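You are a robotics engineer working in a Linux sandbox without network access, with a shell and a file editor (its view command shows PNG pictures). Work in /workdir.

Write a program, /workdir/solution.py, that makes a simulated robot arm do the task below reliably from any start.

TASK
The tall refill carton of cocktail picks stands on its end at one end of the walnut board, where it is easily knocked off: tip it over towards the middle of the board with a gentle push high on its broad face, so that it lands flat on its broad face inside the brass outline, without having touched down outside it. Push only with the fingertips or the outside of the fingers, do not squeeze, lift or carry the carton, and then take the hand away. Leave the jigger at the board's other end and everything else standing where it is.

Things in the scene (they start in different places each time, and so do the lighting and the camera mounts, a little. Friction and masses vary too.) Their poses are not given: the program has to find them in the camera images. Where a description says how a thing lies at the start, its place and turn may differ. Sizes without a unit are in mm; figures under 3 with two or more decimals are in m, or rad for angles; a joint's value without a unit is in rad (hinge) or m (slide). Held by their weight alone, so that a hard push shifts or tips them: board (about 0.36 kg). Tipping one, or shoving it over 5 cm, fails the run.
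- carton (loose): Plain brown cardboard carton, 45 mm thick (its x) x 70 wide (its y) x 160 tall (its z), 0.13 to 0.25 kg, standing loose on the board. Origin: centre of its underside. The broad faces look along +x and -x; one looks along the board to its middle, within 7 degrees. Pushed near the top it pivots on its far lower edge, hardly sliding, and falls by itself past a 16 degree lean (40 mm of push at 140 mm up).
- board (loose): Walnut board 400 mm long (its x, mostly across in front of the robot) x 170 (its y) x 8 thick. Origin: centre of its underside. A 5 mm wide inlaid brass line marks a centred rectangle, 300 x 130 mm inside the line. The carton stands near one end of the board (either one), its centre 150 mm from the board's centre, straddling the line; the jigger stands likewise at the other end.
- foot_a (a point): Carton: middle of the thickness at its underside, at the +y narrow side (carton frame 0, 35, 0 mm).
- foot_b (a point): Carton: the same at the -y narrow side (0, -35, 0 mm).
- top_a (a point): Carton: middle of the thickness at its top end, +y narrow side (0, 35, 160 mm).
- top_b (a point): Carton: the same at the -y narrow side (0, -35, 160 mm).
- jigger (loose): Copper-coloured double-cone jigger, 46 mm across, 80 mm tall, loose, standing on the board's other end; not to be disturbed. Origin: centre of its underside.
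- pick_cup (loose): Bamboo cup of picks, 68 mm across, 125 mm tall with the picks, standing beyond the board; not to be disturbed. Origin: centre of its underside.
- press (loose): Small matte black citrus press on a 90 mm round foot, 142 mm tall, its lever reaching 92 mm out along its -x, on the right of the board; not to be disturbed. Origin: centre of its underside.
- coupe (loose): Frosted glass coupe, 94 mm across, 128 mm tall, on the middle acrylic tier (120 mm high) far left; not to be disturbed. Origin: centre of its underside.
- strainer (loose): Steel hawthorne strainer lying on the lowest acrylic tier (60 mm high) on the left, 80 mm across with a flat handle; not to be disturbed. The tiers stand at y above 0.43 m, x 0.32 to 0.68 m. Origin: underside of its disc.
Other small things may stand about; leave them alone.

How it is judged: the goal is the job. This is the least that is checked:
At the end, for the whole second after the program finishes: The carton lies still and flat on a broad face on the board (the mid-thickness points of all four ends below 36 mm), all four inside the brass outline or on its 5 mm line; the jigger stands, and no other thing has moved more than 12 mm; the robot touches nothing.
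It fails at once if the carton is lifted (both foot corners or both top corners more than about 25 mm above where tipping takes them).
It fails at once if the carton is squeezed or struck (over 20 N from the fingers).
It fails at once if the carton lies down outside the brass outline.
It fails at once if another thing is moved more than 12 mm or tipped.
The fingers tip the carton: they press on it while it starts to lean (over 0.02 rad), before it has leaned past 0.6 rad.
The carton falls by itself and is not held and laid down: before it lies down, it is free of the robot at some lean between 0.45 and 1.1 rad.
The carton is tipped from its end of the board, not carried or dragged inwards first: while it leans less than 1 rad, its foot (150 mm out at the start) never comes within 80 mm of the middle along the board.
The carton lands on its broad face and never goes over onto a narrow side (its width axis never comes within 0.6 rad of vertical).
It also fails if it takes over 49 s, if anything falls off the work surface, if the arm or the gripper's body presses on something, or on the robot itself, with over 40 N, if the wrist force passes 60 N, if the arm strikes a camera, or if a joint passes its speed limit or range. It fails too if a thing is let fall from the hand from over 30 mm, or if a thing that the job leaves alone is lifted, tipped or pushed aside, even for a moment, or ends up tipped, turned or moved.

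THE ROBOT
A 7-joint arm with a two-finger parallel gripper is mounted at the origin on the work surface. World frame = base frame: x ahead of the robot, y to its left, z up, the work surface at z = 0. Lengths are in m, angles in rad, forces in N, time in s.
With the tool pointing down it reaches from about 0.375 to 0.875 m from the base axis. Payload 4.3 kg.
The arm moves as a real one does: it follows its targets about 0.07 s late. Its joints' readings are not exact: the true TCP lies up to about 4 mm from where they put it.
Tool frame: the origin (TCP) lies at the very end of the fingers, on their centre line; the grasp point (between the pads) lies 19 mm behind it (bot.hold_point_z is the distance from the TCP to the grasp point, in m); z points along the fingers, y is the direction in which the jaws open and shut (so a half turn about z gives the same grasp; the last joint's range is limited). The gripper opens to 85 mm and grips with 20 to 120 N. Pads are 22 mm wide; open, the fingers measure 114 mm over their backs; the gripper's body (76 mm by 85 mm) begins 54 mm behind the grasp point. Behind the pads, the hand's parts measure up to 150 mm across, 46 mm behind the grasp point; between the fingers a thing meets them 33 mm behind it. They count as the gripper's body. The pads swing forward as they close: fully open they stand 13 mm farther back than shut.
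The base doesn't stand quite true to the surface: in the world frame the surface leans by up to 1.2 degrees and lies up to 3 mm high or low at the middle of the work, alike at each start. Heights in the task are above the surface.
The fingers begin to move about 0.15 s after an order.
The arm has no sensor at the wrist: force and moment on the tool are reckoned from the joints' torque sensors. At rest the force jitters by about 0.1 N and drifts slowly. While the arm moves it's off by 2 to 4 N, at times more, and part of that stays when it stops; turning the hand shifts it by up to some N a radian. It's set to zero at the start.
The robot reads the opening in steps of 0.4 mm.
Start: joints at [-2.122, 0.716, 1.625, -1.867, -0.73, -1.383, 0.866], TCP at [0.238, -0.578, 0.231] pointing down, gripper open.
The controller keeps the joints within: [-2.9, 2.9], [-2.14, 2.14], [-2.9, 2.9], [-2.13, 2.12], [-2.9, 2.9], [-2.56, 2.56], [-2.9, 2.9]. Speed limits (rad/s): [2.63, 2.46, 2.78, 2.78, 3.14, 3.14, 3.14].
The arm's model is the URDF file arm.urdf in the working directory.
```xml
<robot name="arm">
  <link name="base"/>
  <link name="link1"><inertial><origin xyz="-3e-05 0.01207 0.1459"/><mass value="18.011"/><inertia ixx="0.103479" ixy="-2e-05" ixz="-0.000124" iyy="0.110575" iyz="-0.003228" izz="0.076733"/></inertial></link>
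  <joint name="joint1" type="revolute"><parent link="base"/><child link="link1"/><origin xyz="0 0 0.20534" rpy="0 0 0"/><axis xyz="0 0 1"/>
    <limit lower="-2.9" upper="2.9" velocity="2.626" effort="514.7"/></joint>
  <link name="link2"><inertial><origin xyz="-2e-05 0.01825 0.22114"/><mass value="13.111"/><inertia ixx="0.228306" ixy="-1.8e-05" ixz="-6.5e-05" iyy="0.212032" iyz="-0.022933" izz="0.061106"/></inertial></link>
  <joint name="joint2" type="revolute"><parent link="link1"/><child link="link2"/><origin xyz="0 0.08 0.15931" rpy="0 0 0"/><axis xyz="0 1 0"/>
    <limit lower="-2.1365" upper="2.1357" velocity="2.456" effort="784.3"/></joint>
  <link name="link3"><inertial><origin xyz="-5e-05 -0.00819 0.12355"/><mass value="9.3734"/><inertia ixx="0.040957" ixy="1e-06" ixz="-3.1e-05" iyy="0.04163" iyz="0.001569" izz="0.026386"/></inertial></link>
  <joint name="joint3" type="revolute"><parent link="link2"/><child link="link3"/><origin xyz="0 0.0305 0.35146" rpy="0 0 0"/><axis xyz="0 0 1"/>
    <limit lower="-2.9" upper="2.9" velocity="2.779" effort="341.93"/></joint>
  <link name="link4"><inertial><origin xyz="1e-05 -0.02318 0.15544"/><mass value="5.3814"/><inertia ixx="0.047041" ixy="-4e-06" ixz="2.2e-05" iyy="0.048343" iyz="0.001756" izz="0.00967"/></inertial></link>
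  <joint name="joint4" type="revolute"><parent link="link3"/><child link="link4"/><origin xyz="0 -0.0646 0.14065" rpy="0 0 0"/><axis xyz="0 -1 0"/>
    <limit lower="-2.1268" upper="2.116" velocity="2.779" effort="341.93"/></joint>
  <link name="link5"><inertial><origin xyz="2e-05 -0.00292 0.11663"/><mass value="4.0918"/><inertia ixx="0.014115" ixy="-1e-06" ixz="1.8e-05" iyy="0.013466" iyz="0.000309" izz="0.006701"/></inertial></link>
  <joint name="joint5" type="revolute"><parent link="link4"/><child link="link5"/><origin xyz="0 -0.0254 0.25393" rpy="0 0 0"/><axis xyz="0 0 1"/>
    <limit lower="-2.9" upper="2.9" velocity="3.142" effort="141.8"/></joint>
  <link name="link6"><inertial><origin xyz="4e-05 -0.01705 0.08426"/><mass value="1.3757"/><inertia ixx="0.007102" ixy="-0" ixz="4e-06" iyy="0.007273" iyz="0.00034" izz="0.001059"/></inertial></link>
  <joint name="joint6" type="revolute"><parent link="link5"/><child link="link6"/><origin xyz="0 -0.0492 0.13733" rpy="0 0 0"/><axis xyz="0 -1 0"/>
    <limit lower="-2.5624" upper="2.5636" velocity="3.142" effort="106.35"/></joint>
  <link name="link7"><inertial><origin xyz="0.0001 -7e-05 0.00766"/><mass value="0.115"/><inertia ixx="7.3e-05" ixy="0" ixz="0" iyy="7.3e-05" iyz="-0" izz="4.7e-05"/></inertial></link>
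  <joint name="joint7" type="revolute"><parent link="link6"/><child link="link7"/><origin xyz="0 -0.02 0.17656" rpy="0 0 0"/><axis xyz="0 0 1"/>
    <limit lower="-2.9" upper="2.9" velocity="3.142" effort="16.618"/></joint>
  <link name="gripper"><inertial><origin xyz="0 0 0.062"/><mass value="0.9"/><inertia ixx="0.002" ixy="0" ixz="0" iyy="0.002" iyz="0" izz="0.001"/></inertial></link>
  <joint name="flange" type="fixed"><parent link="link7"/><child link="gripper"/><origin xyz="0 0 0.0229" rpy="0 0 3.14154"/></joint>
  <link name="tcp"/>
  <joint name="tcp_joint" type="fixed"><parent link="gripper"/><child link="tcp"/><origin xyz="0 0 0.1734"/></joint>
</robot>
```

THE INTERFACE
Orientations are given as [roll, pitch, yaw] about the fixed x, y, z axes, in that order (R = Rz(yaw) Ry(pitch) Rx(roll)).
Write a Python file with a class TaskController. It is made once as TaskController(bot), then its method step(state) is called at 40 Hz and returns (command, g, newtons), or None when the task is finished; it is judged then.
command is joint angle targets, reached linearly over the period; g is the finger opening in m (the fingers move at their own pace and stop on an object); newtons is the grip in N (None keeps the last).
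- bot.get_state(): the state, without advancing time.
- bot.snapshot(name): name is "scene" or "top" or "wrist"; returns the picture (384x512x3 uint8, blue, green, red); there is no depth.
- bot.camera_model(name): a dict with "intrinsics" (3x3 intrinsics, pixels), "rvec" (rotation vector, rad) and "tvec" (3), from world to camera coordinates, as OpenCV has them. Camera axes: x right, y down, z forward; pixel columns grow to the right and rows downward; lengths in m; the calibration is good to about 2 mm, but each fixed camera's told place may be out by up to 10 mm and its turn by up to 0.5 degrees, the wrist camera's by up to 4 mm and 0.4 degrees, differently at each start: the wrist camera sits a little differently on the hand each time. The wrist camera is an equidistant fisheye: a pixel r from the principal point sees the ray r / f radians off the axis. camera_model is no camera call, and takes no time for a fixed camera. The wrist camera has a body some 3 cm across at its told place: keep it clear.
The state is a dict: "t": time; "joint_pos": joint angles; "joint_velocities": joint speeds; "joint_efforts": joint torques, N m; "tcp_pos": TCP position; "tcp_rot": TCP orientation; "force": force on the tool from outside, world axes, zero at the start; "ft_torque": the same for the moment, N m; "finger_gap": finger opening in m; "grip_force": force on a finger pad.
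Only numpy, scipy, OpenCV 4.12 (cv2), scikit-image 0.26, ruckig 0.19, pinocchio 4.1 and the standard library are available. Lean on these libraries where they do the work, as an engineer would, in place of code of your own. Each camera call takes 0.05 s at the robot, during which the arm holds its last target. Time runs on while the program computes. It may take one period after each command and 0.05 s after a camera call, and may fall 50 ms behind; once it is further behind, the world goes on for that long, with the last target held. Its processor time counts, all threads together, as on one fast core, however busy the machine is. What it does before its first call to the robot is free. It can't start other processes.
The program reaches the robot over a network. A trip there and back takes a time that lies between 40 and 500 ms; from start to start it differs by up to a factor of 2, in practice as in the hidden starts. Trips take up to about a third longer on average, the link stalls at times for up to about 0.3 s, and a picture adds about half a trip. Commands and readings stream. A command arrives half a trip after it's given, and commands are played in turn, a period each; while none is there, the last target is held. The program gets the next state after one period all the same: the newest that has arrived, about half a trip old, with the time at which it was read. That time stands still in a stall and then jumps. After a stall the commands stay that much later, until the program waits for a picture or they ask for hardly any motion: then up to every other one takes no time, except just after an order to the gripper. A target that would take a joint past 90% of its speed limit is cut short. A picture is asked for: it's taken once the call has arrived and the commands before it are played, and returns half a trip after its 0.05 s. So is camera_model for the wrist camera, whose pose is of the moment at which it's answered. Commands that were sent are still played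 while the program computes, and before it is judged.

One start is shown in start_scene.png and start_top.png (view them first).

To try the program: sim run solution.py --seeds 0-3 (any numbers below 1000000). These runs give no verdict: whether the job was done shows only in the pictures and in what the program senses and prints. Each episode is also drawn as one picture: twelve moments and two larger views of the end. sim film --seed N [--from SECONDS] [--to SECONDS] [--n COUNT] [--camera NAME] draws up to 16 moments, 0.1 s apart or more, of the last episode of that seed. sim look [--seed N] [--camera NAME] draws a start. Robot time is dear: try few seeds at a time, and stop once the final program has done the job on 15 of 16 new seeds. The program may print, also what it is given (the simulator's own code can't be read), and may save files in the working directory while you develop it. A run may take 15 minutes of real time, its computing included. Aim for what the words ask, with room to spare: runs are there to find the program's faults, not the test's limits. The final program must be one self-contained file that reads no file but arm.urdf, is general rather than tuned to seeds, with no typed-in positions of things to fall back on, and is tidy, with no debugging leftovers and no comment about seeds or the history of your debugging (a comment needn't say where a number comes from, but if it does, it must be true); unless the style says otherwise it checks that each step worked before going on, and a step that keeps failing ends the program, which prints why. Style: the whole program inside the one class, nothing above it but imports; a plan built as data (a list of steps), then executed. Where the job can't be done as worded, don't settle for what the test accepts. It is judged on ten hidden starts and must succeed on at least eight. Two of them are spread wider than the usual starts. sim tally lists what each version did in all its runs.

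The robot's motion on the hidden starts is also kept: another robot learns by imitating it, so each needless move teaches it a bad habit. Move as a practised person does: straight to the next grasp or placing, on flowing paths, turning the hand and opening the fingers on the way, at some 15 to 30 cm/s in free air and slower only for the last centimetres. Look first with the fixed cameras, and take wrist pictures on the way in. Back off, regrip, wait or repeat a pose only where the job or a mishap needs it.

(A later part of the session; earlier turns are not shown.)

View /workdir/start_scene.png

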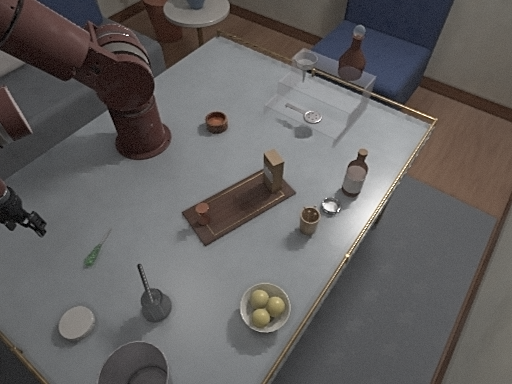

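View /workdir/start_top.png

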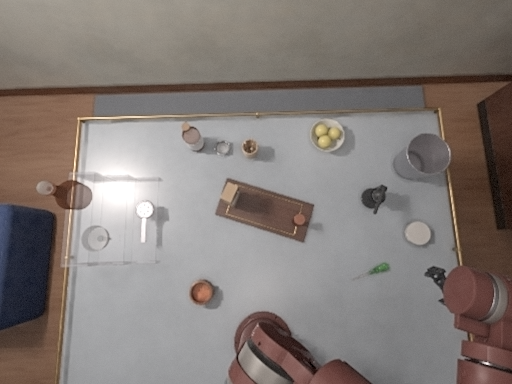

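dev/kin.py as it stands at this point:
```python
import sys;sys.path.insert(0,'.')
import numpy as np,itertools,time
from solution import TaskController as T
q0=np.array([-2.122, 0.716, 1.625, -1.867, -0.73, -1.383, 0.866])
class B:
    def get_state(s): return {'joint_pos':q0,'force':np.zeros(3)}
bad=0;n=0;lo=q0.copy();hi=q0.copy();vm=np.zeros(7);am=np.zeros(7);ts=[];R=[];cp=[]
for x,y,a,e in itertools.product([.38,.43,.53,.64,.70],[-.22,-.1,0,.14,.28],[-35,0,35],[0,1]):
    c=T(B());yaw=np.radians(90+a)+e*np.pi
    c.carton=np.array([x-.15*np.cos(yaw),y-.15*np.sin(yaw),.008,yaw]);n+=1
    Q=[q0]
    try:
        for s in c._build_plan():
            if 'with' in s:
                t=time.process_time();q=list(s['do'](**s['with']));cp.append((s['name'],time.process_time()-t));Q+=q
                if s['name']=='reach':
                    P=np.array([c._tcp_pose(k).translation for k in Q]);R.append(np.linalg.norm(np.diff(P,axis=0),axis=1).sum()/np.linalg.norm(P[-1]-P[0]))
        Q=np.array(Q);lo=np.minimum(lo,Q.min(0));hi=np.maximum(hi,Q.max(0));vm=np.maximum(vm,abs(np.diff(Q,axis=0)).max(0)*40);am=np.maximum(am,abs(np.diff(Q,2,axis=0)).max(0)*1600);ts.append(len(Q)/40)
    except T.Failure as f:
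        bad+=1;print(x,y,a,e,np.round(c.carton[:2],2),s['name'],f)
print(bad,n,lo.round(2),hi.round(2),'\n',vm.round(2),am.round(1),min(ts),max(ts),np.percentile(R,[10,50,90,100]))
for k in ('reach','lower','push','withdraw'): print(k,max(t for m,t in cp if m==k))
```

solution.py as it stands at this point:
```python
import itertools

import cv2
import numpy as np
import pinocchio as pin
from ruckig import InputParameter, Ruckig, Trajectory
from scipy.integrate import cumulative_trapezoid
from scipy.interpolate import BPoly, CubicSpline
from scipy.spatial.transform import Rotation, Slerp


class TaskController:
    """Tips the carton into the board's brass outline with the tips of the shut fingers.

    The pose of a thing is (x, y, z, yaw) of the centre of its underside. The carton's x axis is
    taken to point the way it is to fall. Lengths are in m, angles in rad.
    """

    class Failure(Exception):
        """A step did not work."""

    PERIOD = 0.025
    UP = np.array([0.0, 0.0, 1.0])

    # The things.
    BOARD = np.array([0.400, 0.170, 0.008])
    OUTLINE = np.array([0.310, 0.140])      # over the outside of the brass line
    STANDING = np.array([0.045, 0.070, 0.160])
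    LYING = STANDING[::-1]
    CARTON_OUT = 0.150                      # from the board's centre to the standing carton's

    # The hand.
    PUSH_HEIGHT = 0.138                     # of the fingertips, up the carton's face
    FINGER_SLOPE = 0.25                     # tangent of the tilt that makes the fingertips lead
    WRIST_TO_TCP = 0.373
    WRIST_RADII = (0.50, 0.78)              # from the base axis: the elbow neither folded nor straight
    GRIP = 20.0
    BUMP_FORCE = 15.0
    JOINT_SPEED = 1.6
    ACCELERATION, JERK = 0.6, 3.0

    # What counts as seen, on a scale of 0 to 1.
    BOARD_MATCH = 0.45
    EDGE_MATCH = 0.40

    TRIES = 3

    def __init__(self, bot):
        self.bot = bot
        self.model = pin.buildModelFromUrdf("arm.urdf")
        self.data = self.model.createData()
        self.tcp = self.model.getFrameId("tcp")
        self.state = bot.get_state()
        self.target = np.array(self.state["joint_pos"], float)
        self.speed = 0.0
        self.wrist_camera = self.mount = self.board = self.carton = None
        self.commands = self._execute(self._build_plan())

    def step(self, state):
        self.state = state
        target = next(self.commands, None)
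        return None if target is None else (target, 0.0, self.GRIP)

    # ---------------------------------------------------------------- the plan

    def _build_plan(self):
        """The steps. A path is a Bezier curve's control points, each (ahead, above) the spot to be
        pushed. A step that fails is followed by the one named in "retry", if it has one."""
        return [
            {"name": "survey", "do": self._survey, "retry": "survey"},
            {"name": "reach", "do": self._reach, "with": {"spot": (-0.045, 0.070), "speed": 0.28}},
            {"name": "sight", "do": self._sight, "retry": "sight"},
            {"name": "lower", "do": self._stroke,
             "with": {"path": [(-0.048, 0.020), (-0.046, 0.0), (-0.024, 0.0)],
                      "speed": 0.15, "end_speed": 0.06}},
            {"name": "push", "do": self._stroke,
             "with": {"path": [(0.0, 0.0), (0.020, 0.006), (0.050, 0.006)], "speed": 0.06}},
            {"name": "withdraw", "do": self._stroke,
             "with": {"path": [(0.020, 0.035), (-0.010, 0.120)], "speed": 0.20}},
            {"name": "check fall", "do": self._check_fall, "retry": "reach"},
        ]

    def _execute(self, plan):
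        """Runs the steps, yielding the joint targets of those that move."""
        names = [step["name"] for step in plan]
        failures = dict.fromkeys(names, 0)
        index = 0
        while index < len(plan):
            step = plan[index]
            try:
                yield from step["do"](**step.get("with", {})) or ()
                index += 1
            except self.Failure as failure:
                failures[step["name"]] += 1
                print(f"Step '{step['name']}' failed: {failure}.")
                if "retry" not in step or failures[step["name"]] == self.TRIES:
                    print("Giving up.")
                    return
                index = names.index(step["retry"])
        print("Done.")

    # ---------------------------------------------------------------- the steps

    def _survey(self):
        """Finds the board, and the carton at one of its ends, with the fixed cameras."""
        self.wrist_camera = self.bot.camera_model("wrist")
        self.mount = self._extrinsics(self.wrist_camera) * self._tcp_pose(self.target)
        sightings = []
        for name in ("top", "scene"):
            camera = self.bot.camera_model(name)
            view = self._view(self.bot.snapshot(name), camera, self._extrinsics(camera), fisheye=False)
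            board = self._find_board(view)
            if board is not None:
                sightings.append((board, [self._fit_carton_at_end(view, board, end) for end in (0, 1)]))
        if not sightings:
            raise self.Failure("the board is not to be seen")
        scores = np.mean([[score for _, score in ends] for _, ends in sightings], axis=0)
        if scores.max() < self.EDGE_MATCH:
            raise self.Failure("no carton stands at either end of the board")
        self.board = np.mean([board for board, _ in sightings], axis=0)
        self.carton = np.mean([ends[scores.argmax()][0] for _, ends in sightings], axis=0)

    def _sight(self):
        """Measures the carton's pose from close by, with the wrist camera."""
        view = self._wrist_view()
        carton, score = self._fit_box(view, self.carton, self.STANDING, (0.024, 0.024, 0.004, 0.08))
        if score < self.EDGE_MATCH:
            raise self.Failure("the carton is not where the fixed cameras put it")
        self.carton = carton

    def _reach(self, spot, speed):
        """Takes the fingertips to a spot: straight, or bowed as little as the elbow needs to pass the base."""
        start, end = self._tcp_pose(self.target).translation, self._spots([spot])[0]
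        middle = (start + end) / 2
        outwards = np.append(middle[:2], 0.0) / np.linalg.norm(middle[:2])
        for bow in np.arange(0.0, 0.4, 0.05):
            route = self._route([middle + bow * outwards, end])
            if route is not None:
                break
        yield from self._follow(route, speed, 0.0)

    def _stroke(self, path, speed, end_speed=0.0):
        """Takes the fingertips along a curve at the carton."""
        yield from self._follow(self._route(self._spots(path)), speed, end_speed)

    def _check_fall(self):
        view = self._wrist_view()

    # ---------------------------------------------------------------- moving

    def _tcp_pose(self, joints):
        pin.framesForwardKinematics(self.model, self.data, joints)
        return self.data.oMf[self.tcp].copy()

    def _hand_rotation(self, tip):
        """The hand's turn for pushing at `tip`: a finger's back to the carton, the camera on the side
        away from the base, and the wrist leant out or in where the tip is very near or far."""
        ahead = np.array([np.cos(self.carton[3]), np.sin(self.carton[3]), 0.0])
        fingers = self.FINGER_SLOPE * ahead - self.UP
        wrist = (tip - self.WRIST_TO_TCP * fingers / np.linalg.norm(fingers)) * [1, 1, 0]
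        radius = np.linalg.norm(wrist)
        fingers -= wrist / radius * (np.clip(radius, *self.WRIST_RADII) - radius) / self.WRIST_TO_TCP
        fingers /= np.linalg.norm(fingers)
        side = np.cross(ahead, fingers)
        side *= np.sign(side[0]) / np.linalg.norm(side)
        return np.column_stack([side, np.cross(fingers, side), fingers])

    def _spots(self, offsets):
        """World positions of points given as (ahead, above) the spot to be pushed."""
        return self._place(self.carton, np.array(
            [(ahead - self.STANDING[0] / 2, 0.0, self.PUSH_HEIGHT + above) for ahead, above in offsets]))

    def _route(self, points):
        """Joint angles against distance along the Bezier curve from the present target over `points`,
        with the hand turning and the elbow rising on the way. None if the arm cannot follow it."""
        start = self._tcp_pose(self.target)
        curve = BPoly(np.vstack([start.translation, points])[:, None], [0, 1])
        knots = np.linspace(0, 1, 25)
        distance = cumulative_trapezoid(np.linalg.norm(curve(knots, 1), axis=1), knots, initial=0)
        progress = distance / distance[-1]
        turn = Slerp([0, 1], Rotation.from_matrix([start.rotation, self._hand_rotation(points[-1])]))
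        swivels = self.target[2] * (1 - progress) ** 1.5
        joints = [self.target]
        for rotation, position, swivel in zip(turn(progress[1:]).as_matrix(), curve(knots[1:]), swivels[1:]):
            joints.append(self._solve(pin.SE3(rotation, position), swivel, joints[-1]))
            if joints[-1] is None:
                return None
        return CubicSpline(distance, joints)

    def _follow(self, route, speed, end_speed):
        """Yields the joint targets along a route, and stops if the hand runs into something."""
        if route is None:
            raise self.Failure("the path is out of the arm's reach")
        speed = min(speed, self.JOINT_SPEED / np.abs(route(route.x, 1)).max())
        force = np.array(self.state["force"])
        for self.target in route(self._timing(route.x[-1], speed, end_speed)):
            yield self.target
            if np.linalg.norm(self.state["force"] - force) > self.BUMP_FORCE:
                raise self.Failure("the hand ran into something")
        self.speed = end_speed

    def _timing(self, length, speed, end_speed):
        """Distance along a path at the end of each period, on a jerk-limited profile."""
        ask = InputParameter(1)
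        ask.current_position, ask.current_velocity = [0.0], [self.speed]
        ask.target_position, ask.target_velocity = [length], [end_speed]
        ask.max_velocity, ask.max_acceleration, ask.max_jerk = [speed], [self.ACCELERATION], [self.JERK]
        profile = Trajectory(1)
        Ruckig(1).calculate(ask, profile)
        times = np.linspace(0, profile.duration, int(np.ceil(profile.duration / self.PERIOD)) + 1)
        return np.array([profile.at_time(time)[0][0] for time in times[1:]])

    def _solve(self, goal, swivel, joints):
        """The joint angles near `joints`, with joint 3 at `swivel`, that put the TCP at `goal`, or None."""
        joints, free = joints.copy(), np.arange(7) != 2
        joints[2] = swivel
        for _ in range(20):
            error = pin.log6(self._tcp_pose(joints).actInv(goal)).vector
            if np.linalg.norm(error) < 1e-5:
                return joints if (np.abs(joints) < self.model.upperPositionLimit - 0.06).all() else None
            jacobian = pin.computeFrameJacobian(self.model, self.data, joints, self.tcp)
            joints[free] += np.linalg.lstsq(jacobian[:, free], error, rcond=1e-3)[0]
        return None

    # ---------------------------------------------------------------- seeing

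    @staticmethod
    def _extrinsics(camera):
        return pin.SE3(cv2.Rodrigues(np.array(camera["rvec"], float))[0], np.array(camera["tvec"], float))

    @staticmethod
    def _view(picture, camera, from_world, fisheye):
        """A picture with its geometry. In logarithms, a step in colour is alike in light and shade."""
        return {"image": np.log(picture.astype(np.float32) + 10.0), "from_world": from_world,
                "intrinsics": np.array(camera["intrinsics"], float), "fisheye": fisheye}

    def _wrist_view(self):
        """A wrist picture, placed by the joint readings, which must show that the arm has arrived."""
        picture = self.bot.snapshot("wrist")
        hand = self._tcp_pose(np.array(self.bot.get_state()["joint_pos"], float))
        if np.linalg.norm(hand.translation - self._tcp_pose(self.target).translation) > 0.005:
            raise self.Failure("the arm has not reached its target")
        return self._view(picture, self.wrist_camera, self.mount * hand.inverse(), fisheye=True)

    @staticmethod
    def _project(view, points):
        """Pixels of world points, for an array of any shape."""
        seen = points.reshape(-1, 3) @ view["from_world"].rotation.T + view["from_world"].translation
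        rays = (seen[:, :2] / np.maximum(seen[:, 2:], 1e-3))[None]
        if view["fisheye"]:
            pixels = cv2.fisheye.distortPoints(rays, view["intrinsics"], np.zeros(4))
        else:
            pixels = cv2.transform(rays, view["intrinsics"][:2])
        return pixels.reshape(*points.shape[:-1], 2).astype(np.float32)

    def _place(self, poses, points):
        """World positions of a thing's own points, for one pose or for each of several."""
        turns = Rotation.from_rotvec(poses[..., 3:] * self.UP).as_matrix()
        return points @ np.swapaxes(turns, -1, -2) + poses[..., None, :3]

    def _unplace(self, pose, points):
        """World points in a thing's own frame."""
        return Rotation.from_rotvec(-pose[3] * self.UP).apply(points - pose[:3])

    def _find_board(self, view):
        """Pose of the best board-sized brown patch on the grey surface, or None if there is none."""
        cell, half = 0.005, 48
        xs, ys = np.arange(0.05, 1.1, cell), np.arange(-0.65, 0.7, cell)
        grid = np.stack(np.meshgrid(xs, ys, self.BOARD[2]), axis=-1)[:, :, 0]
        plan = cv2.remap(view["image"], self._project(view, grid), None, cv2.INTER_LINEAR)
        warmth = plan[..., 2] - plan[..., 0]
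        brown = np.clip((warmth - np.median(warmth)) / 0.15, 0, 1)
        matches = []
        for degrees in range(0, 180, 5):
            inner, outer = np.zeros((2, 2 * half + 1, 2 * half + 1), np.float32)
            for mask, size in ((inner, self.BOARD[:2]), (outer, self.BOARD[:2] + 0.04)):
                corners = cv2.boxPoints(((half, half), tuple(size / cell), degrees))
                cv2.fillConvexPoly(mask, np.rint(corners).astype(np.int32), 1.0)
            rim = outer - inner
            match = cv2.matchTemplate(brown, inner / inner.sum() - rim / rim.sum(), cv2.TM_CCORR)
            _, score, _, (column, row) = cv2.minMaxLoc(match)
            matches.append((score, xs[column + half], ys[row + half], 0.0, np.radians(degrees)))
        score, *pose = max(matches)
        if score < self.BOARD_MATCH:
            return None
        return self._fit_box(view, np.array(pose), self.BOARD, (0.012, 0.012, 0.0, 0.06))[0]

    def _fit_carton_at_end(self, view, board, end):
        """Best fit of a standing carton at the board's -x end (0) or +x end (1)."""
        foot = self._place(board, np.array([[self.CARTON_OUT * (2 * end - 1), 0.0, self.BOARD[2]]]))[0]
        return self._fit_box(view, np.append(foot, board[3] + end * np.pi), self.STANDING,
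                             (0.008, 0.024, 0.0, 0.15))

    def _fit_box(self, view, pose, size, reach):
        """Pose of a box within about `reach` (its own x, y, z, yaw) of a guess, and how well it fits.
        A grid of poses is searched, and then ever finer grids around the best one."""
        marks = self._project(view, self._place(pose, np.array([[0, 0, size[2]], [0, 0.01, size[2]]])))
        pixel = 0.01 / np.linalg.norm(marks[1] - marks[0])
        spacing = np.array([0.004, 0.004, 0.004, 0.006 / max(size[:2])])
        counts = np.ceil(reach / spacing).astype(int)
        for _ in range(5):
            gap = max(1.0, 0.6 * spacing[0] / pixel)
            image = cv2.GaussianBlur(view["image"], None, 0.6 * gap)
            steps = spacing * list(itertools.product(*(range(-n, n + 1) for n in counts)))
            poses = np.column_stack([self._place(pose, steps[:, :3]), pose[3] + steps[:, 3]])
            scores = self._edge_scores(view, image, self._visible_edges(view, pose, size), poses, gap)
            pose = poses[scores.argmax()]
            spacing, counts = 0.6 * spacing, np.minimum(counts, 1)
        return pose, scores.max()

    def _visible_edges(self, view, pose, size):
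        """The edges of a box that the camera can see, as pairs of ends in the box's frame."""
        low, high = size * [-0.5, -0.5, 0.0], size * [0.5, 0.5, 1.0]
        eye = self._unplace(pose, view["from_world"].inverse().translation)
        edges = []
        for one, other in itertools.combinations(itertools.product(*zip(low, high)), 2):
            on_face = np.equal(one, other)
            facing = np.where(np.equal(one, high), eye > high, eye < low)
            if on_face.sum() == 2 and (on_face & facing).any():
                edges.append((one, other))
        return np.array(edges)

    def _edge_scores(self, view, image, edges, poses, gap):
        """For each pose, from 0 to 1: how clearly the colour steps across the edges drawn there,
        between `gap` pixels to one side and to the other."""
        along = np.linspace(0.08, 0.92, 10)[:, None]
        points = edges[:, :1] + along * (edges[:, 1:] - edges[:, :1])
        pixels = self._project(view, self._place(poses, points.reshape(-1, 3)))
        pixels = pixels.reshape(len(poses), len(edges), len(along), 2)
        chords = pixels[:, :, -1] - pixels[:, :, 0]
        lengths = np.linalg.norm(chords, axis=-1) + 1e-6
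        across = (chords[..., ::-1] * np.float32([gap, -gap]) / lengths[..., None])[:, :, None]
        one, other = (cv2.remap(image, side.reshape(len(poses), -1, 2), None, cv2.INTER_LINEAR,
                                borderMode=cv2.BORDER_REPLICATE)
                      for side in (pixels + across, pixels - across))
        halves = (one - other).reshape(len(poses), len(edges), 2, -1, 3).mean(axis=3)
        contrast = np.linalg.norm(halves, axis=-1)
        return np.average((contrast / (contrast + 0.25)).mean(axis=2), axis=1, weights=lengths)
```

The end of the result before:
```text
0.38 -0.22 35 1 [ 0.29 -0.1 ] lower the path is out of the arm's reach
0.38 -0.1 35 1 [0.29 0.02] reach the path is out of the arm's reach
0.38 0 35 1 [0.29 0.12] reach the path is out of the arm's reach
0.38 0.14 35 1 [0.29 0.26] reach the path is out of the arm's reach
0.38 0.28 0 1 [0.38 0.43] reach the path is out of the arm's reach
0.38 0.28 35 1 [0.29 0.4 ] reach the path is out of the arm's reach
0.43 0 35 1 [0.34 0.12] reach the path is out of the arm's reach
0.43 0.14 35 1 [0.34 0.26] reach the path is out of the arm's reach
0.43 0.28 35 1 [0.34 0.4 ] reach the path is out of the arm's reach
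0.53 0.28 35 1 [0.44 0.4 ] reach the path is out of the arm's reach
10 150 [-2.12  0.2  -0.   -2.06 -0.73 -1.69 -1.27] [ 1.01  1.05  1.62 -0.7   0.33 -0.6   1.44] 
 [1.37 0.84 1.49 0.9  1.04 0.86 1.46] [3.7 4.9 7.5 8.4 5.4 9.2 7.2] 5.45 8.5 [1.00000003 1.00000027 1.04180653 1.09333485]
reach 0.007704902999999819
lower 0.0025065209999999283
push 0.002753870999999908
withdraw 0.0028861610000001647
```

```bash
cd /workdir; sed -i 's/np.arange(0.0, 0.4, 0.05)/np.arange(0.0, 0.7, 0.05)/' solution.py; python dev/kin.py
cat > dev/wrap.txt <<'E'


import pickle, time
_T = TaskController
class TaskController(_T):
    def __init__(self, bot):
        self.log = {'views': [], 'states': [], 'cmd': []}
        self.id = None
        super().__init__(bot)
    def _view(self, picture, camera, from_world, fisheye):
        if self.id is None: self.id = '%d' % round(1e5 * abs(camera['tvec'][0]) + 1e9 * round(camera['tvec'][1], 4)); print('id', self.id)
        self.log['views'].append(dict(picture=picture, camera=camera, T=from_world.homogeneous.copy(), fisheye=fisheye, board=self.board, carton=self.carton, st=self.bot.get_state(), target=self.target))
        return super()._view(picture, camera, from_world, fisheye)
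    def _fit_box(self, view, pose, size, reach):
        r = super()._fit_box(view, pose, size, reach)
        if view['fisheye']: print('fit', size, np.round(r[0], 4), 'moved', np.round(r[0] - pose, 4), 'score %.2f' % r[1])
        return r
    def step(self, state):
        r = super().step(state)
        self.log['states'].append(state); self.log['cmd'].append(None if r is None else r[0])
        if r is None:
            F = np.array([s['force'] for s in self.log['states']])
            print('t', state['t'], 'maxF %.1f' % np.linalg.norm(F, axis=1).max())
            pickle.dump(self.log, open('data/r_%d_%s.pkl' % (time.time(), self.id), 'wb'))
        return r
E
cat solution.py dev/wrap.txt > dev/logged.py; sim run dev/logged.py --seeds 1,4 || sim run dev/logged.py --seeds 3-4
```

```text
0.38 -0.22 35 1 [ 0.29 -0.1 ] lower the path is out of the arm's reach
0.38 -0.1 35 1 [0.29 0.02] reach the path is out of the arm's reach
0.38 0 35 1 [0.29 0.12] reach the path is out of the arm's reach
0.38 0.14 35 1 [0.29 0.26] reach the path is out of the arm's reach
4 150 [-2.12  0.2  -0.   -2.06 -0.73 -1.69 -1.27] [ 1.29  1.05  1.62 -0.7   0.33 -0.6   1.44] 
 [1.37 0.84 1.49 0.9  1.04 0.86 1.46] [3.7 4.9 7.5 8.4 5.4 9.2 7.2] 5.45 8.5 [1.00000003 1.00000028 1.05212325 1.19719097]
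reach 0.010489374000000051
lower 0.002323851000000099
push 0.0022048809999999364
withdraw 0.0028171409999999675
seed 1: ran (10.75 s, 0.13 s of it while the program computed)
  peaks (forces smoothed over 0.04 s; joint_speed as a share of its limit): {'wrist_N': 1.02, 'joint_speed': 0.38}
  printed:
    id 602505099
    fit [0.045 0.07  0.16 ] [0.5304 0.2512 0.0086 5.087 ] moved [ 0.0032 -0.0058  0.0006 -0.0417] score 0.62
    Done.
    t 8.9833 maxF 7.9
seed 4: ran (10.64 s, 0.12 s of it while the program computed)
  peaks (forces smoothed over 0.04 s; joint_speed as a share of its limit): {'wrist_N': 2.62, 'joint_speed': 0.41}
  printed:
    id 607202621
    fit [0.045 0.07  0.16 ] [0.6126 0.1441 0.0059 4.2464] moved [ 0.0102 -0.0014 -0.0021  0.0588] score 0.54
    Done.
    t 8.8333 maxF 6.9
seed 1 drawn, picture: /workdir/pics/film_26_1.png
seed 4 drawn, picture: /workdir/pics/film_26_4.png
2 run
```

View /workdir/pics/film_26_1.png

```bash
cd /workdir; cat > dev/wv.py <<'E'
import sys;sys.path.insert(0,'.')
import pickle,glob,cv2,numpy as np,pinocchio as pin
rows=[]
for f in sorted(glob.glob('data/r_*.pkl'))[-2:]:
    L=pickle.load(open(f,'rb'))
    rows.append(np.hstack([cv2.resize(v['picture'],None,fx=1.7,fy=1.7) for v in L['views'] if v['fisheye']]))
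    for v in L['views']: print(v['st']['t'],np.round(v['st']['joint_pos']-v['target'],4),np.round(v['st']['joint_velocities'],3))
cv2.imwrite('pics/w.png',np.vstack(rows))
E
python dev/wv.py
```

View /workdir/pics/w.png

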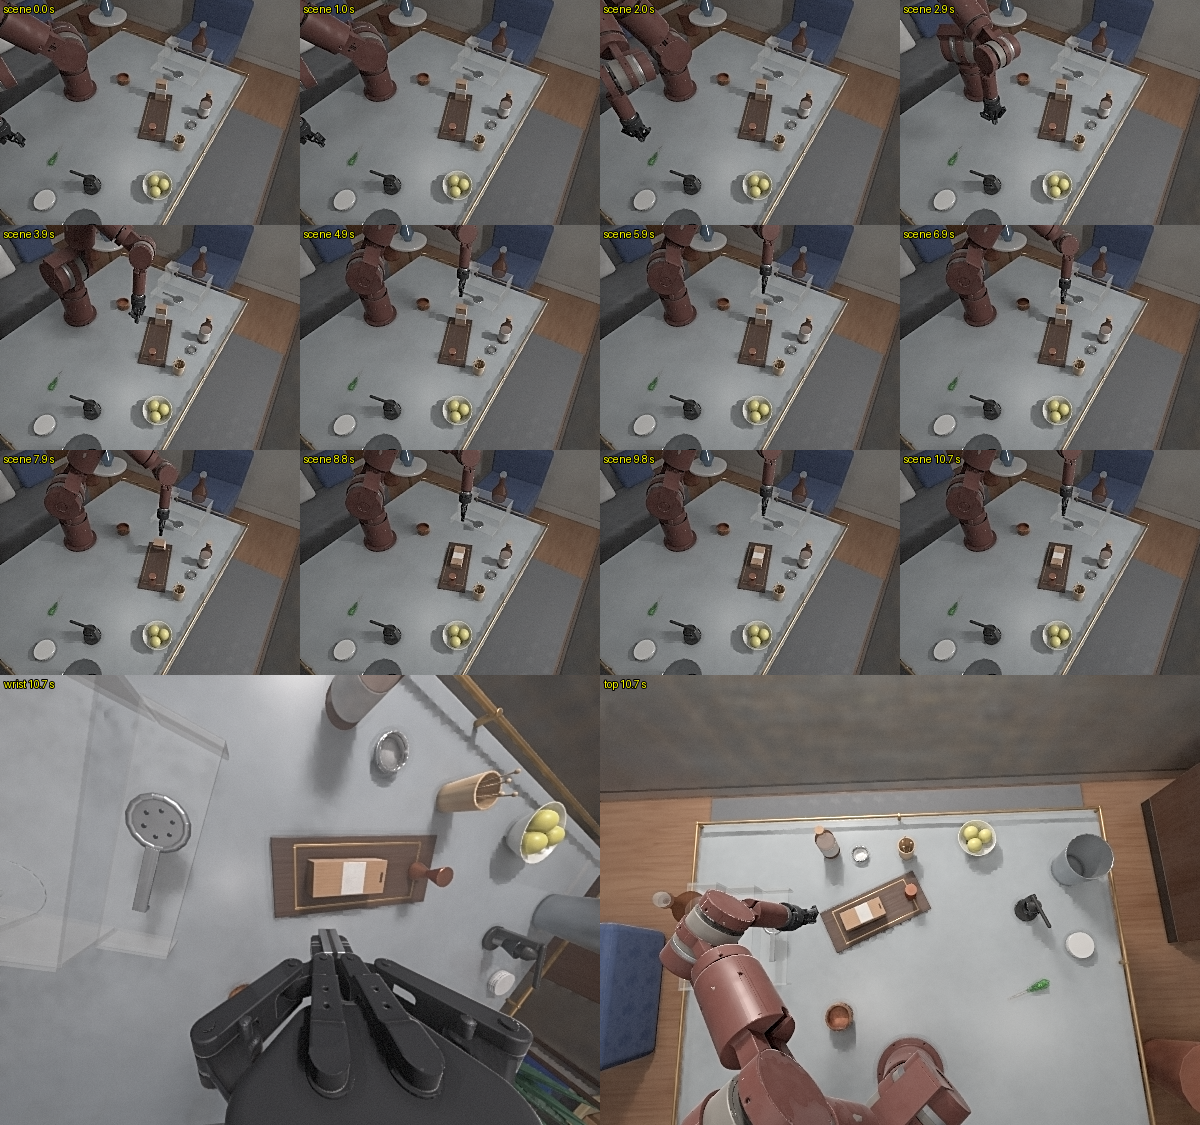

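```text
0.4667 [ 0.     -0.0007 -0.      0.      0.      0.      0.    ] [ 0.001  0.     0.    -0.001  0.001  0.003  0.   ]
0.8833 [ 0.     -0.0008  0.     -0.      0.     -0.      0.    ] [ 0.001  0.001 -0.001 -0.     0.    -0.     0.   ]
5.4833 [-0.     -0.0019 -0.0001 -0.0015 -0.0001  0.0012  0.0001] [ 0.    -0.001 -0.002 -0.    -0.    -0.005  0.   ]
9.35 [ 0.0007 -0.002  -0.0001  0.0001 -0.0005  0.0008  0.0003] [-0.001  0.001  0.001  0.001  0.003 -0.002 -0.001]
0.4667 [-0.     -0.0007 -0.      0.     -0.     -0.      0.    ] [-0.    -0.001 -0.     0.002  0.     0.001  0.001]
0.9 [-0.     -0.0008  0.     -0.     -0.     -0.      0.    ] [ 0.002 -0.    -0.     0.002  0.001 -0.001 -0.   ]
5.35 [-0.0036 -0.0039  0.0006 -0.0043 -0.0004  0.0013  0.0005] [ 0.011  0.001 -0.006  0.001  0.002 -0.008 -0.002]
9.2333 [-0.0006  0.0008 -0.0004  0.0016 -0.0008  0.0009  0.0002] [-0.001 -0.006  0.     0.     0.005  0.002 -0.001]
```

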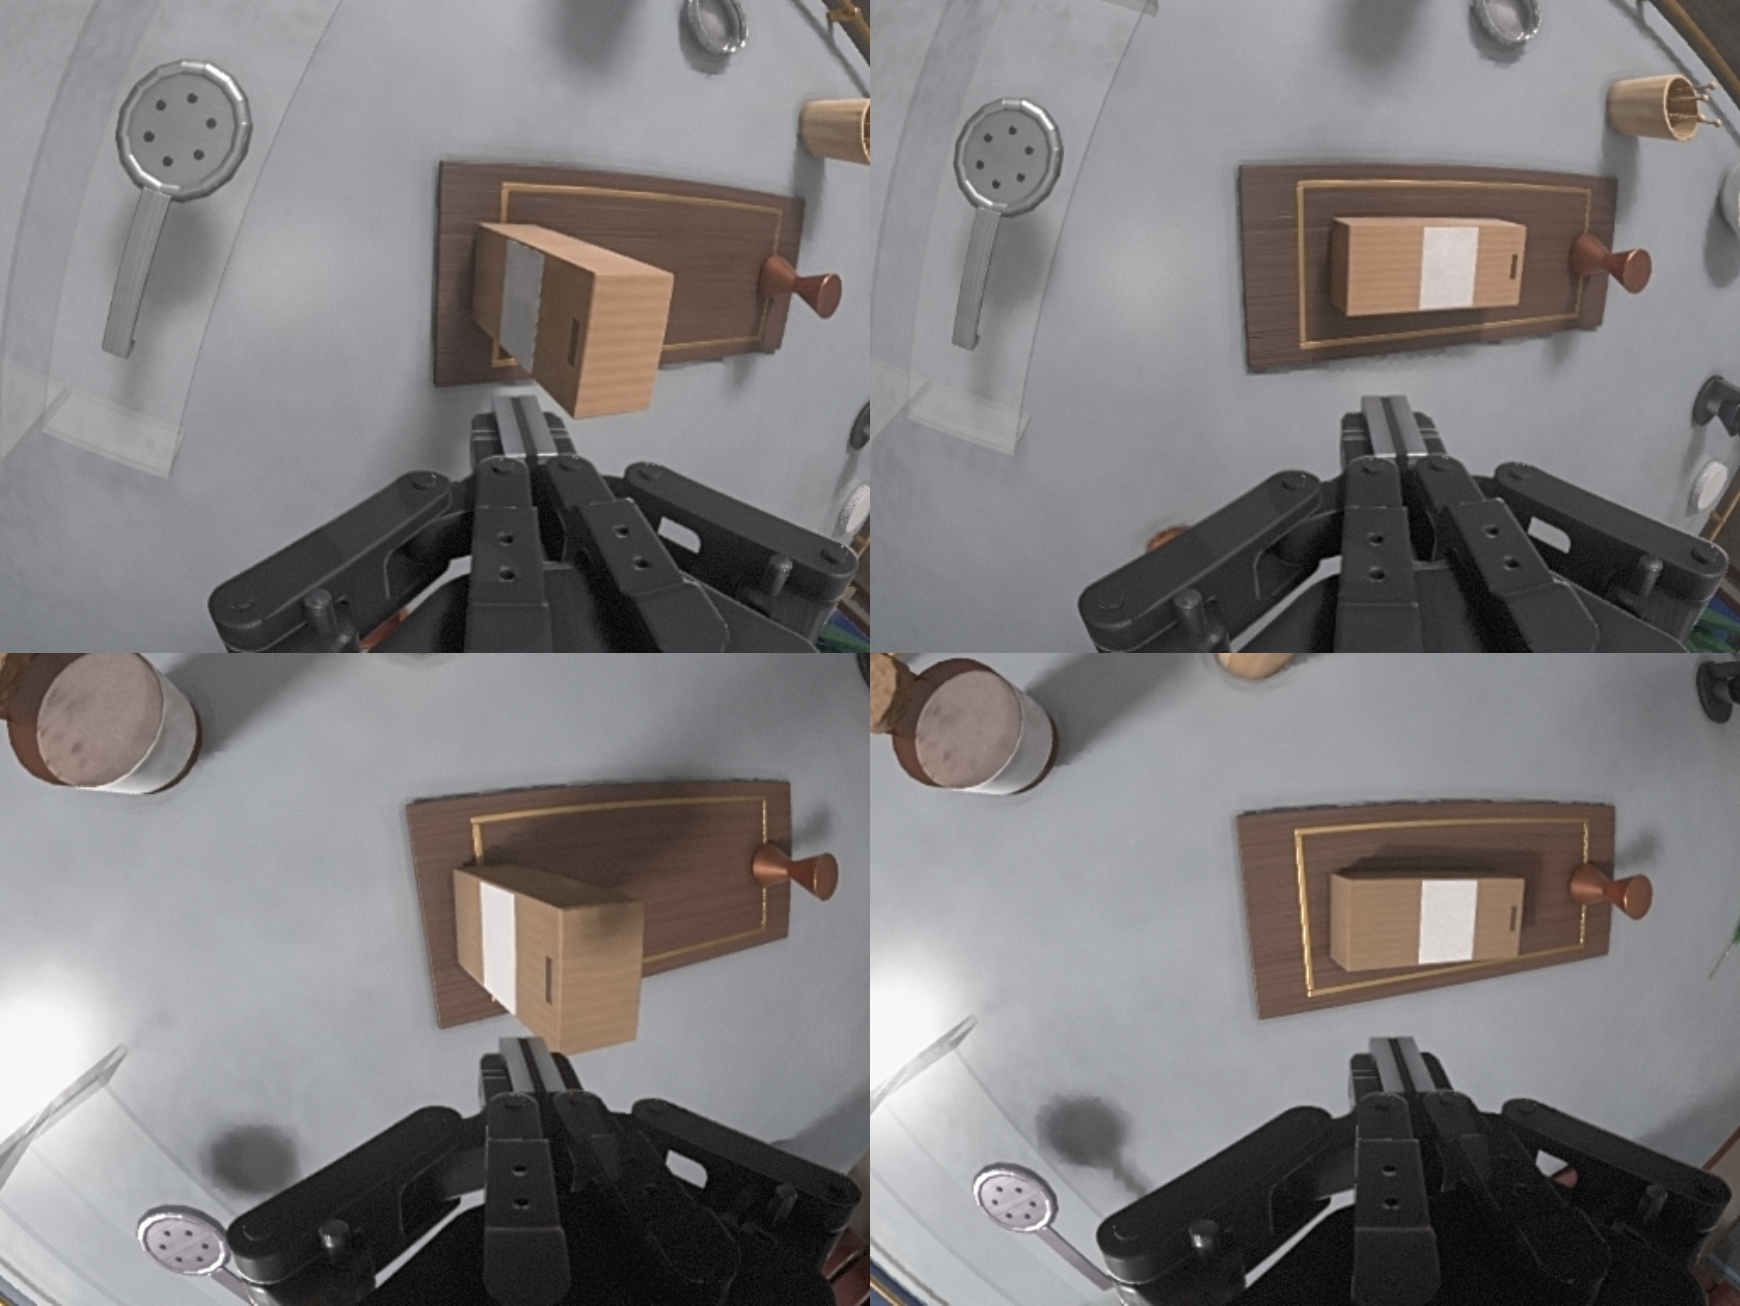

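```bash
cd /workdir; python - <<'E'
s=open('solution.py').read()
s=s.replace('''    def _check_fall(self):
        view = self._wrist_view()
''','''    def _check_fall(self):
        """Looks whether the carton has gone over, and where it lies if so."""
        view = self._wrist_view()
        middle = self._place(self.carton, np.array([[(self.STANDING[0] + self.LYING[0]) / 2, 0.0, 0.0]]))[0]
        lying, lying_score = self._fit_box(view, np.append(middle, self.carton[3]), self.LYING,
                                           (0.032, 0.016, 0.0, 0.12))
        standing, standing_score = self._fit_box(view, self.carton, self.STANDING, (0.024, 0.016, 0.0, 0.12))
        if standing_score > max(lying_score, self.EDGE_MATCH):
            self.carton = standing
            raise self.Failure("the carton is still standing")
        self.fallen = lying if lying_score > self.EDGE_MATCH else None
        self.board = self._fit_box(view, np.array([*self.board[:2], self.carton[2] - self.BOARD[2], self.board[3]]),
                                   self.BOARD, (0.020, 0.020, 0.0, 0.03))[0]

    def _check_landing(self):
        """Checks that all four corners of the fallen carton are within the brass outline."""
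        if self.fallen is None:
            raise self.Failure("the carton is not seen lying where it should have fallen")
        corners = self.LYING * [(x, y, 0.5) for x in (-0.5, 0.5) for y in (-0.5, 0.5)]
        corners = self._unplace(self.board, self._place(self.fallen, corners))
        margin = (self.OUTLINE / 2 - np.abs(corners[:, :2])).min()
        if margin < 0:
            raise self.Failure(f"the carton lies {-1000 * margin:.0f} mm over the outline")
        print(f"The carton lies flat, {1000 * margin:.0f} mm inside the brass line's outer edge.")
''')
s=s.replace('''"retry": "reach"},
''','''"retry": "reach"},
            {"name": "check landing", "do": self._check_landing},
''')
s=s.replace("self.board = self.carton = None","self.board = self.carton = self.fallen = None")
s=s.replace("self._extrinsics(self.wrist_camera) * self._tcp_pose(self.target)","self._extrinsics(self.wrist_camera) * self._read_hand()")
s=s.replace('''hand = self._tcp_pose(np.array(self.bot.get_state()["joint_pos"], float))''','hand = self._read_hand()')
s=s.replace('''    def _hand_rotation(''','''    def _read_hand(self):
        return self._tcp_pose(np.array(self.bot.get_state()["joint_pos"], float))

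    def _hand_rotation(''')
s=s.replace(".translation) > 0.005:",".translation) > 0.012:").replace("BUMP_FORCE = 15.0","BUMP_FORCE = 20.0")
open('solution.py','w').write(s)
E
cat > dev/replay.py <<'E'
import sys;sys.path.insert(0,'.')
import pickle,glob,cv2,numpy as np,pinocchio as pin,time
cv2.setNumThreads(1)
from solution import TaskController as T
class B:
    def get_state(s): return {'joint_pos':np.zeros(7),'force':np.zeros(3)}
c=T(B())
def draw(v,img,pose,size,col):
    for e in c._visible_edges(v,pose,size):
        p=c._project(v,c._place(pose,np.linspace(e[0],e[1],8)))
        cv2.polylines(img,[np.rint(p*16).astype(np.int32)],False,col,1,cv2.LINE_AA,4)
def mk(v): return c._view(v['picture'],v['camera'],pin.SE3(v['T']),v['fisheye'])
if __name__=='__main__':
  tiles=[]
  for f in sorted(glob.glob('data/r_*.pkl'))[-int(sys.argv[1]):]:
    L=pickle.load(open(f,'rb')); W=[v for v in L['views'] if v['fisheye']]
    c.board,c.carton=W[0]['board'],W[0]['carton']; c0=c.carton
    fits=[]; c._fit_box=lambda *a:(fits.append(T._fit_box(c,*a)),fits[-1])[1]
    v=mk(W[0]);c._wrist_view=lambda:v;t=time.process_time();c._sight();t=time.process_time()-t;im=W[0]['picture'].copy();draw(v,im,c.carton,c.STANDING,(255,0,255));tiles.append(im[40:300,60:])
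    v=mk(W[-1]);c._check_fall();im=W[-1]['picture'].copy();draw(v,im,c.fallen,c.LYING,(255,0,255));draw(v,im,c.board,c.BOARD,(0,255,0));tiles.append(im[40:300,60:])
    b=c.board.copy(); b[3]+=np.pi*round((c.carton[3]-b[3])/np.pi)
    r=c._unplace(b,c.carton[:3]); d=c._unplace(c.carton,c.fallen[:3])
    print(f[-14:-4],'t%.2f'%t,'scores',np.round([x[1] for x in fits],2),'corr',np.round(1e3*c._unplace(c0,c.carton[:3])),'on board',np.round(r*1e3)[:2],'%.1f'%np.degrees(c.carton[3]-b[3]),'slide',np.round(1e3*d[:2]-[102.5,0]),'%.1f'%np.degrees(c.fallen[3]-c.carton[3]),end=' ');c._check_landing()
  while len(tiles)%4: tiles.append(tiles[0]*0)
  cv2.imwrite('pics/w.png',np.vstack([np.hstack(tiles[i:i+4]) for i in range(0,len(tiles),4)]))
E
python dev/replay.py 2; sim film --seed 4 --from 6.4 --to 8.2 --n 16 --camera wrist
```

View /workdir/pics/w.png

```text
_602505099 t0.09 scores [0.62 0.65 0.32 0.65] corr [7. 1. 1.] on board [-149.    3.] -0.9 slide [1. 3.] 0.8 The carton lies flat, 29 mm inside the brass line's outer edge.
_607202621 t0.11 scores [0.54 0.64 0.31 0.62] corr [-4. 10. -2.] on board [-154.   -5.] -4.7 slide [-1.  2.] 0.2 The carton lies flat, 18 mm inside the brass line's outer edge.
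picture: /workdir/pics/part_0_4.png
```

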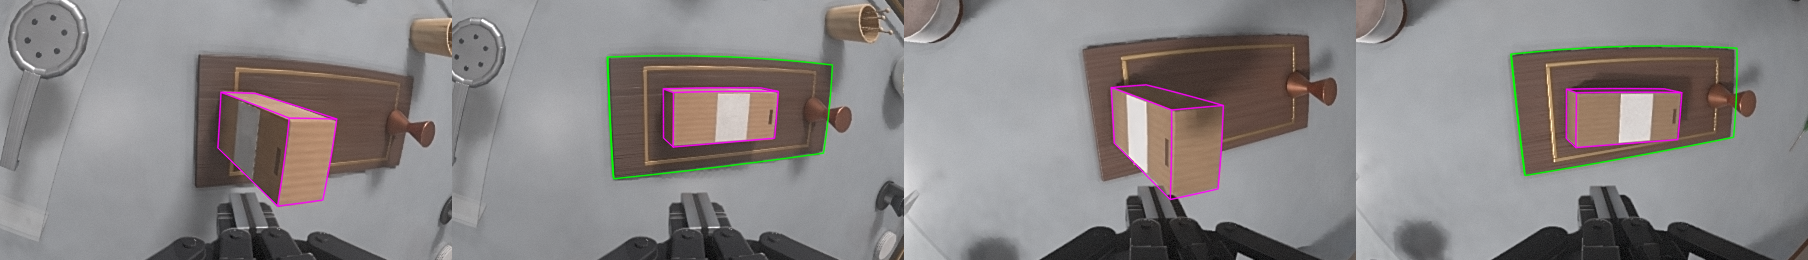

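View /workdir/pics/part_0_4.png

```bash
cd /workdir; cat > dev/tr.py <<'E'
import pickle,glob,numpy as np,sys
np.set_printoptions(precision=3,suppress=True,linewidth=160)
L=pickle.load(open(sorted(glob.glob('data/r_*.pkl'))[-1],'rb'))
S=L['states']
for a,b in zip(S[::6],S[6::6]):
    print('%.2f'%b['t'],b['tcp_pos'],'v %.3f'%(np.linalg.norm(b['tcp_pos']-a['tcp_pos'])/max(1e-3,b['t']-a['t'])),np.round(b['force'],1),b['finger_gap'],round(b['grip_force'],1))
E
python dev/tr.py
```

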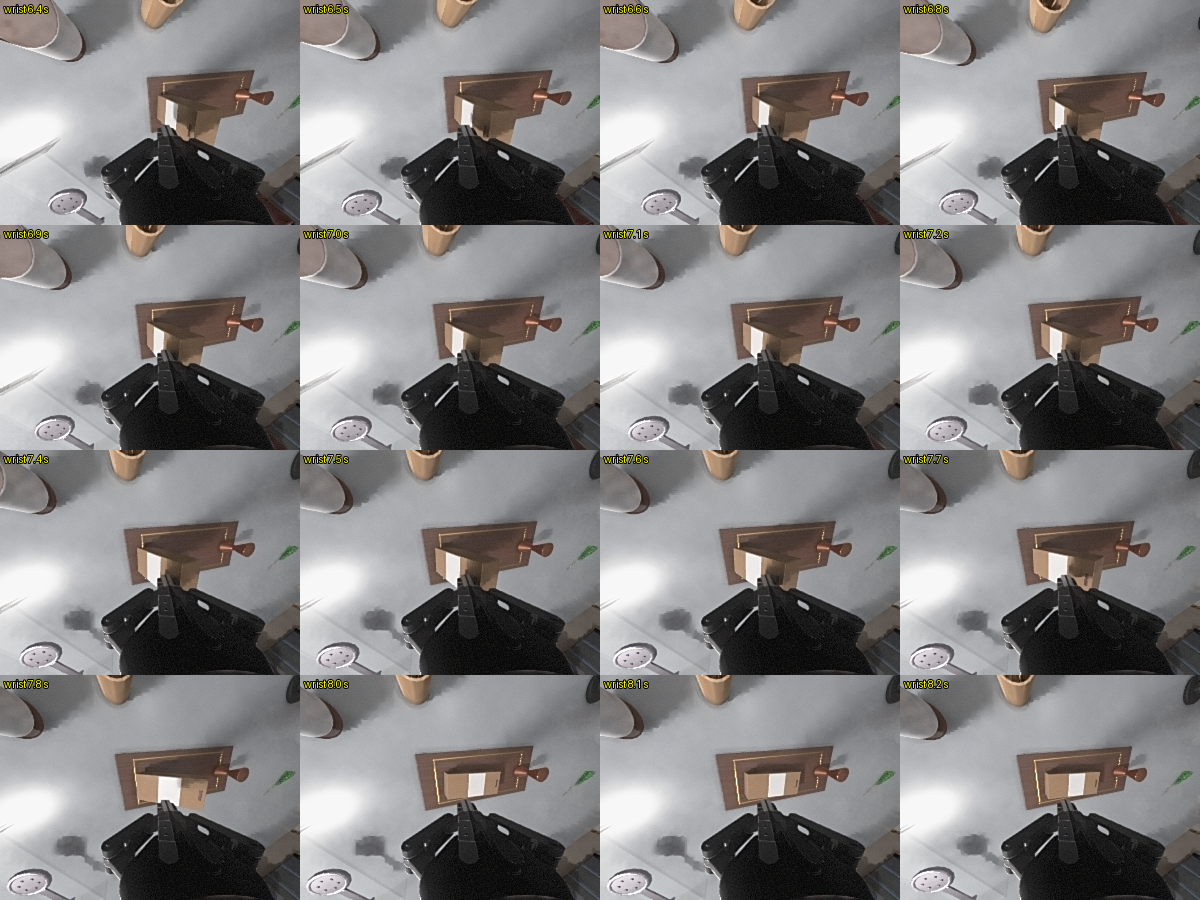

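```text
1.11 [ 0.237 -0.578  0.231] v 0.000 [ 0.3  0.2 -0.3] 0.08554 0.0
1.26 [ 0.237 -0.578  0.231] v 0.000 [ 0.3  0.4 -0.3] 0.08554 0.0
1.41 [ 0.238 -0.578  0.232] v 0.009 [0.2 0.2 1. ] 0.075348 0.0
1.56 [ 0.247 -0.569  0.232] v 0.083 [-0.8 -0.9 -0.2] 0.054236 0.0
1.70 [ 0.258 -0.549  0.231] v 0.163 [ 1.4  0.2 -1.9] 0.032032 0.0
1.83 [ 0.275 -0.522  0.232] v 0.239 [ 0.4  1.5 -1.6] 0.010920000000000001 0.0
2.00 [ 0.299 -0.482  0.233] v 0.277 [ 3.3 -0.1  0. ] 0.0 0.0
2.16 [ 0.323 -0.444  0.233] v 0.285 [0.2 2.1 1.5] 0.0 0.0
2.30 [ 0.344 -0.41   0.231] v 0.283 [-0.  -0.1 -0. ] 0.0 0.0
2.46 [ 0.366 -0.372  0.23 ] v 0.281 [ 1.9 -0.5  0.1] 0.0 0.0
2.61 [ 0.387 -0.335  0.229] v 0.281 [2.  0.6 1.8] 0.0 0.0
2.73 [ 0.401 -0.303  0.227] v 0.281 [0.6 1.3 0.7] 0.0 0.0
2.90 [ 0.424 -0.262  0.227] v 0.280 [ 1.6 -0.1  0.8] 0.0 0.0
3.06 [ 0.446 -0.223  0.227] v 0.283 [ 2.6 -0.2 -0.5] 0.0 0.0
3.18 [ 0.462 -0.192  0.226] v 0.279 [ 3.  -0.8  0.2] 0.0 0.0
3.36 [ 0.484 -0.148  0.225] v 0.280 [ 3.  -0.3  0.1] 0.0 0.0
3.50 [ 0.501 -0.113  0.224] v 0.280 [ 3.4  0.6 -0.9] 0.0 0.0
3.66 [ 0.52  -0.073  0.223] v 0.280 [ 3.1  2.4 -0.3] 0.0 0.0
3.80 [ 0.537 -0.037  0.223] v 0.279 [1.9 0.2 1. ] 0.0 0.0
3.96 [0.555 0.004 0.222] v 0.279 [0.9 0.4 1. ] 0.0 0.0
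3.97 [0.555 0.006 0.222] v 0.276 [ 2.3 -0.5  0.4] 0.0 0.0
4.26 [0.583 0.065 0.219] v 0.224 [5.3 1.2 0.2] 0.0 0.0
4.38 [0.579 0.064 0.219] v 0.028 [ 2.5 -3.3 -0.1] 0.0 0.0
4.56 [0.598 0.105 0.222] v 0.253 [2.  1.3 1. ] 0.0 0.0
4.70 [0.615 0.144 0.219] v 0.307 [1.3 0.4 1. ] 0.0 0.0
5.42 [0.636 0.202 0.217] v 0.085 [ 2.8  1.9 -0.1] 0.0 0.0
5.58 [0.636 0.203 0.217] v 0.010 [ 3.1  1.3 -0.1] 0.0 0.0
5.72 [0.636 0.204 0.216] v 0.008 [2.8 1.7 0.3] 0.0 0.0
5.88 [0.637 0.205 0.212] v 0.029 [2.9 1.  1.9] 0.0 0.0
6.02 [0.642 0.208 0.195] v 0.126 [4.4 2.4 0.7] 0.0 0.0
6.17 [0.641 0.205 0.168] v 0.181 [ 3.7 -0.1  0.1] 0.0 0.0
6.33 [0.638 0.202 0.145] v 0.148 [ 3.  -1.7  2. ] 0.0 0.0
6.47 [0.63  0.191 0.136] v 0.108 [ 2.7  1.5 -1.2] 0.0 0.0
6.62 [0.629 0.181 0.143] v 0.078 [ 3.3 -0.7  1.1] 0.0 0.0
6.77 [0.629 0.174 0.147] v 0.058 [5.6 0.9 0.8] 0.0 0.0
6.92 [0.623 0.165 0.146] v 0.070 [4.5 0.4 1.1] -0.0 0.2
7.07 [0.619 0.157 0.146] v 0.062 [3.7 1.  1.1] -0.0 0.1
7.22 [0.615 0.149 0.148] v 0.057 [5.3 1.  0.4] -0.0 0.0
7.37 [0.612 0.142 0.149] v 0.060 [5.6 2.6 0.4] -0.0 0.0
7.52 [0.607 0.134 0.149] v 0.060 [ 2.   2.  -1.1] 0.0 0.0
7.67 [0.603 0.126 0.15 ] v 0.059 [ 3.   1.1 -2.2] 0.0 0.0
7.82 [0.6   0.119 0.15 ] v 0.050 [ 5.6  1.3 -1.6] 0.0 0.0
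7.97 [0.599 0.118 0.15 ] v 0.007 [ 5.8  2.8 -1.5] 0.0 0.0
8.12 [0.601 0.119 0.151] v 0.010 [ 4.9  1.2 -2.5] 0.0 0.0
8.28 [0.605 0.124 0.163] v 0.094 [3. 1. 0.] 0.0 0.0
8.43 [0.613 0.139 0.184] v 0.180 [ 2.6  1.7 -0.8] 0.0 0.0
8.57 [0.619 0.152 0.209] v 0.190 [ 2.8 -0.5 -1.3] 0.0 0.0
8.72 [0.624 0.162 0.234] v 0.195 [ 2.1  0.5 -0.5] 0.0 0.0
```

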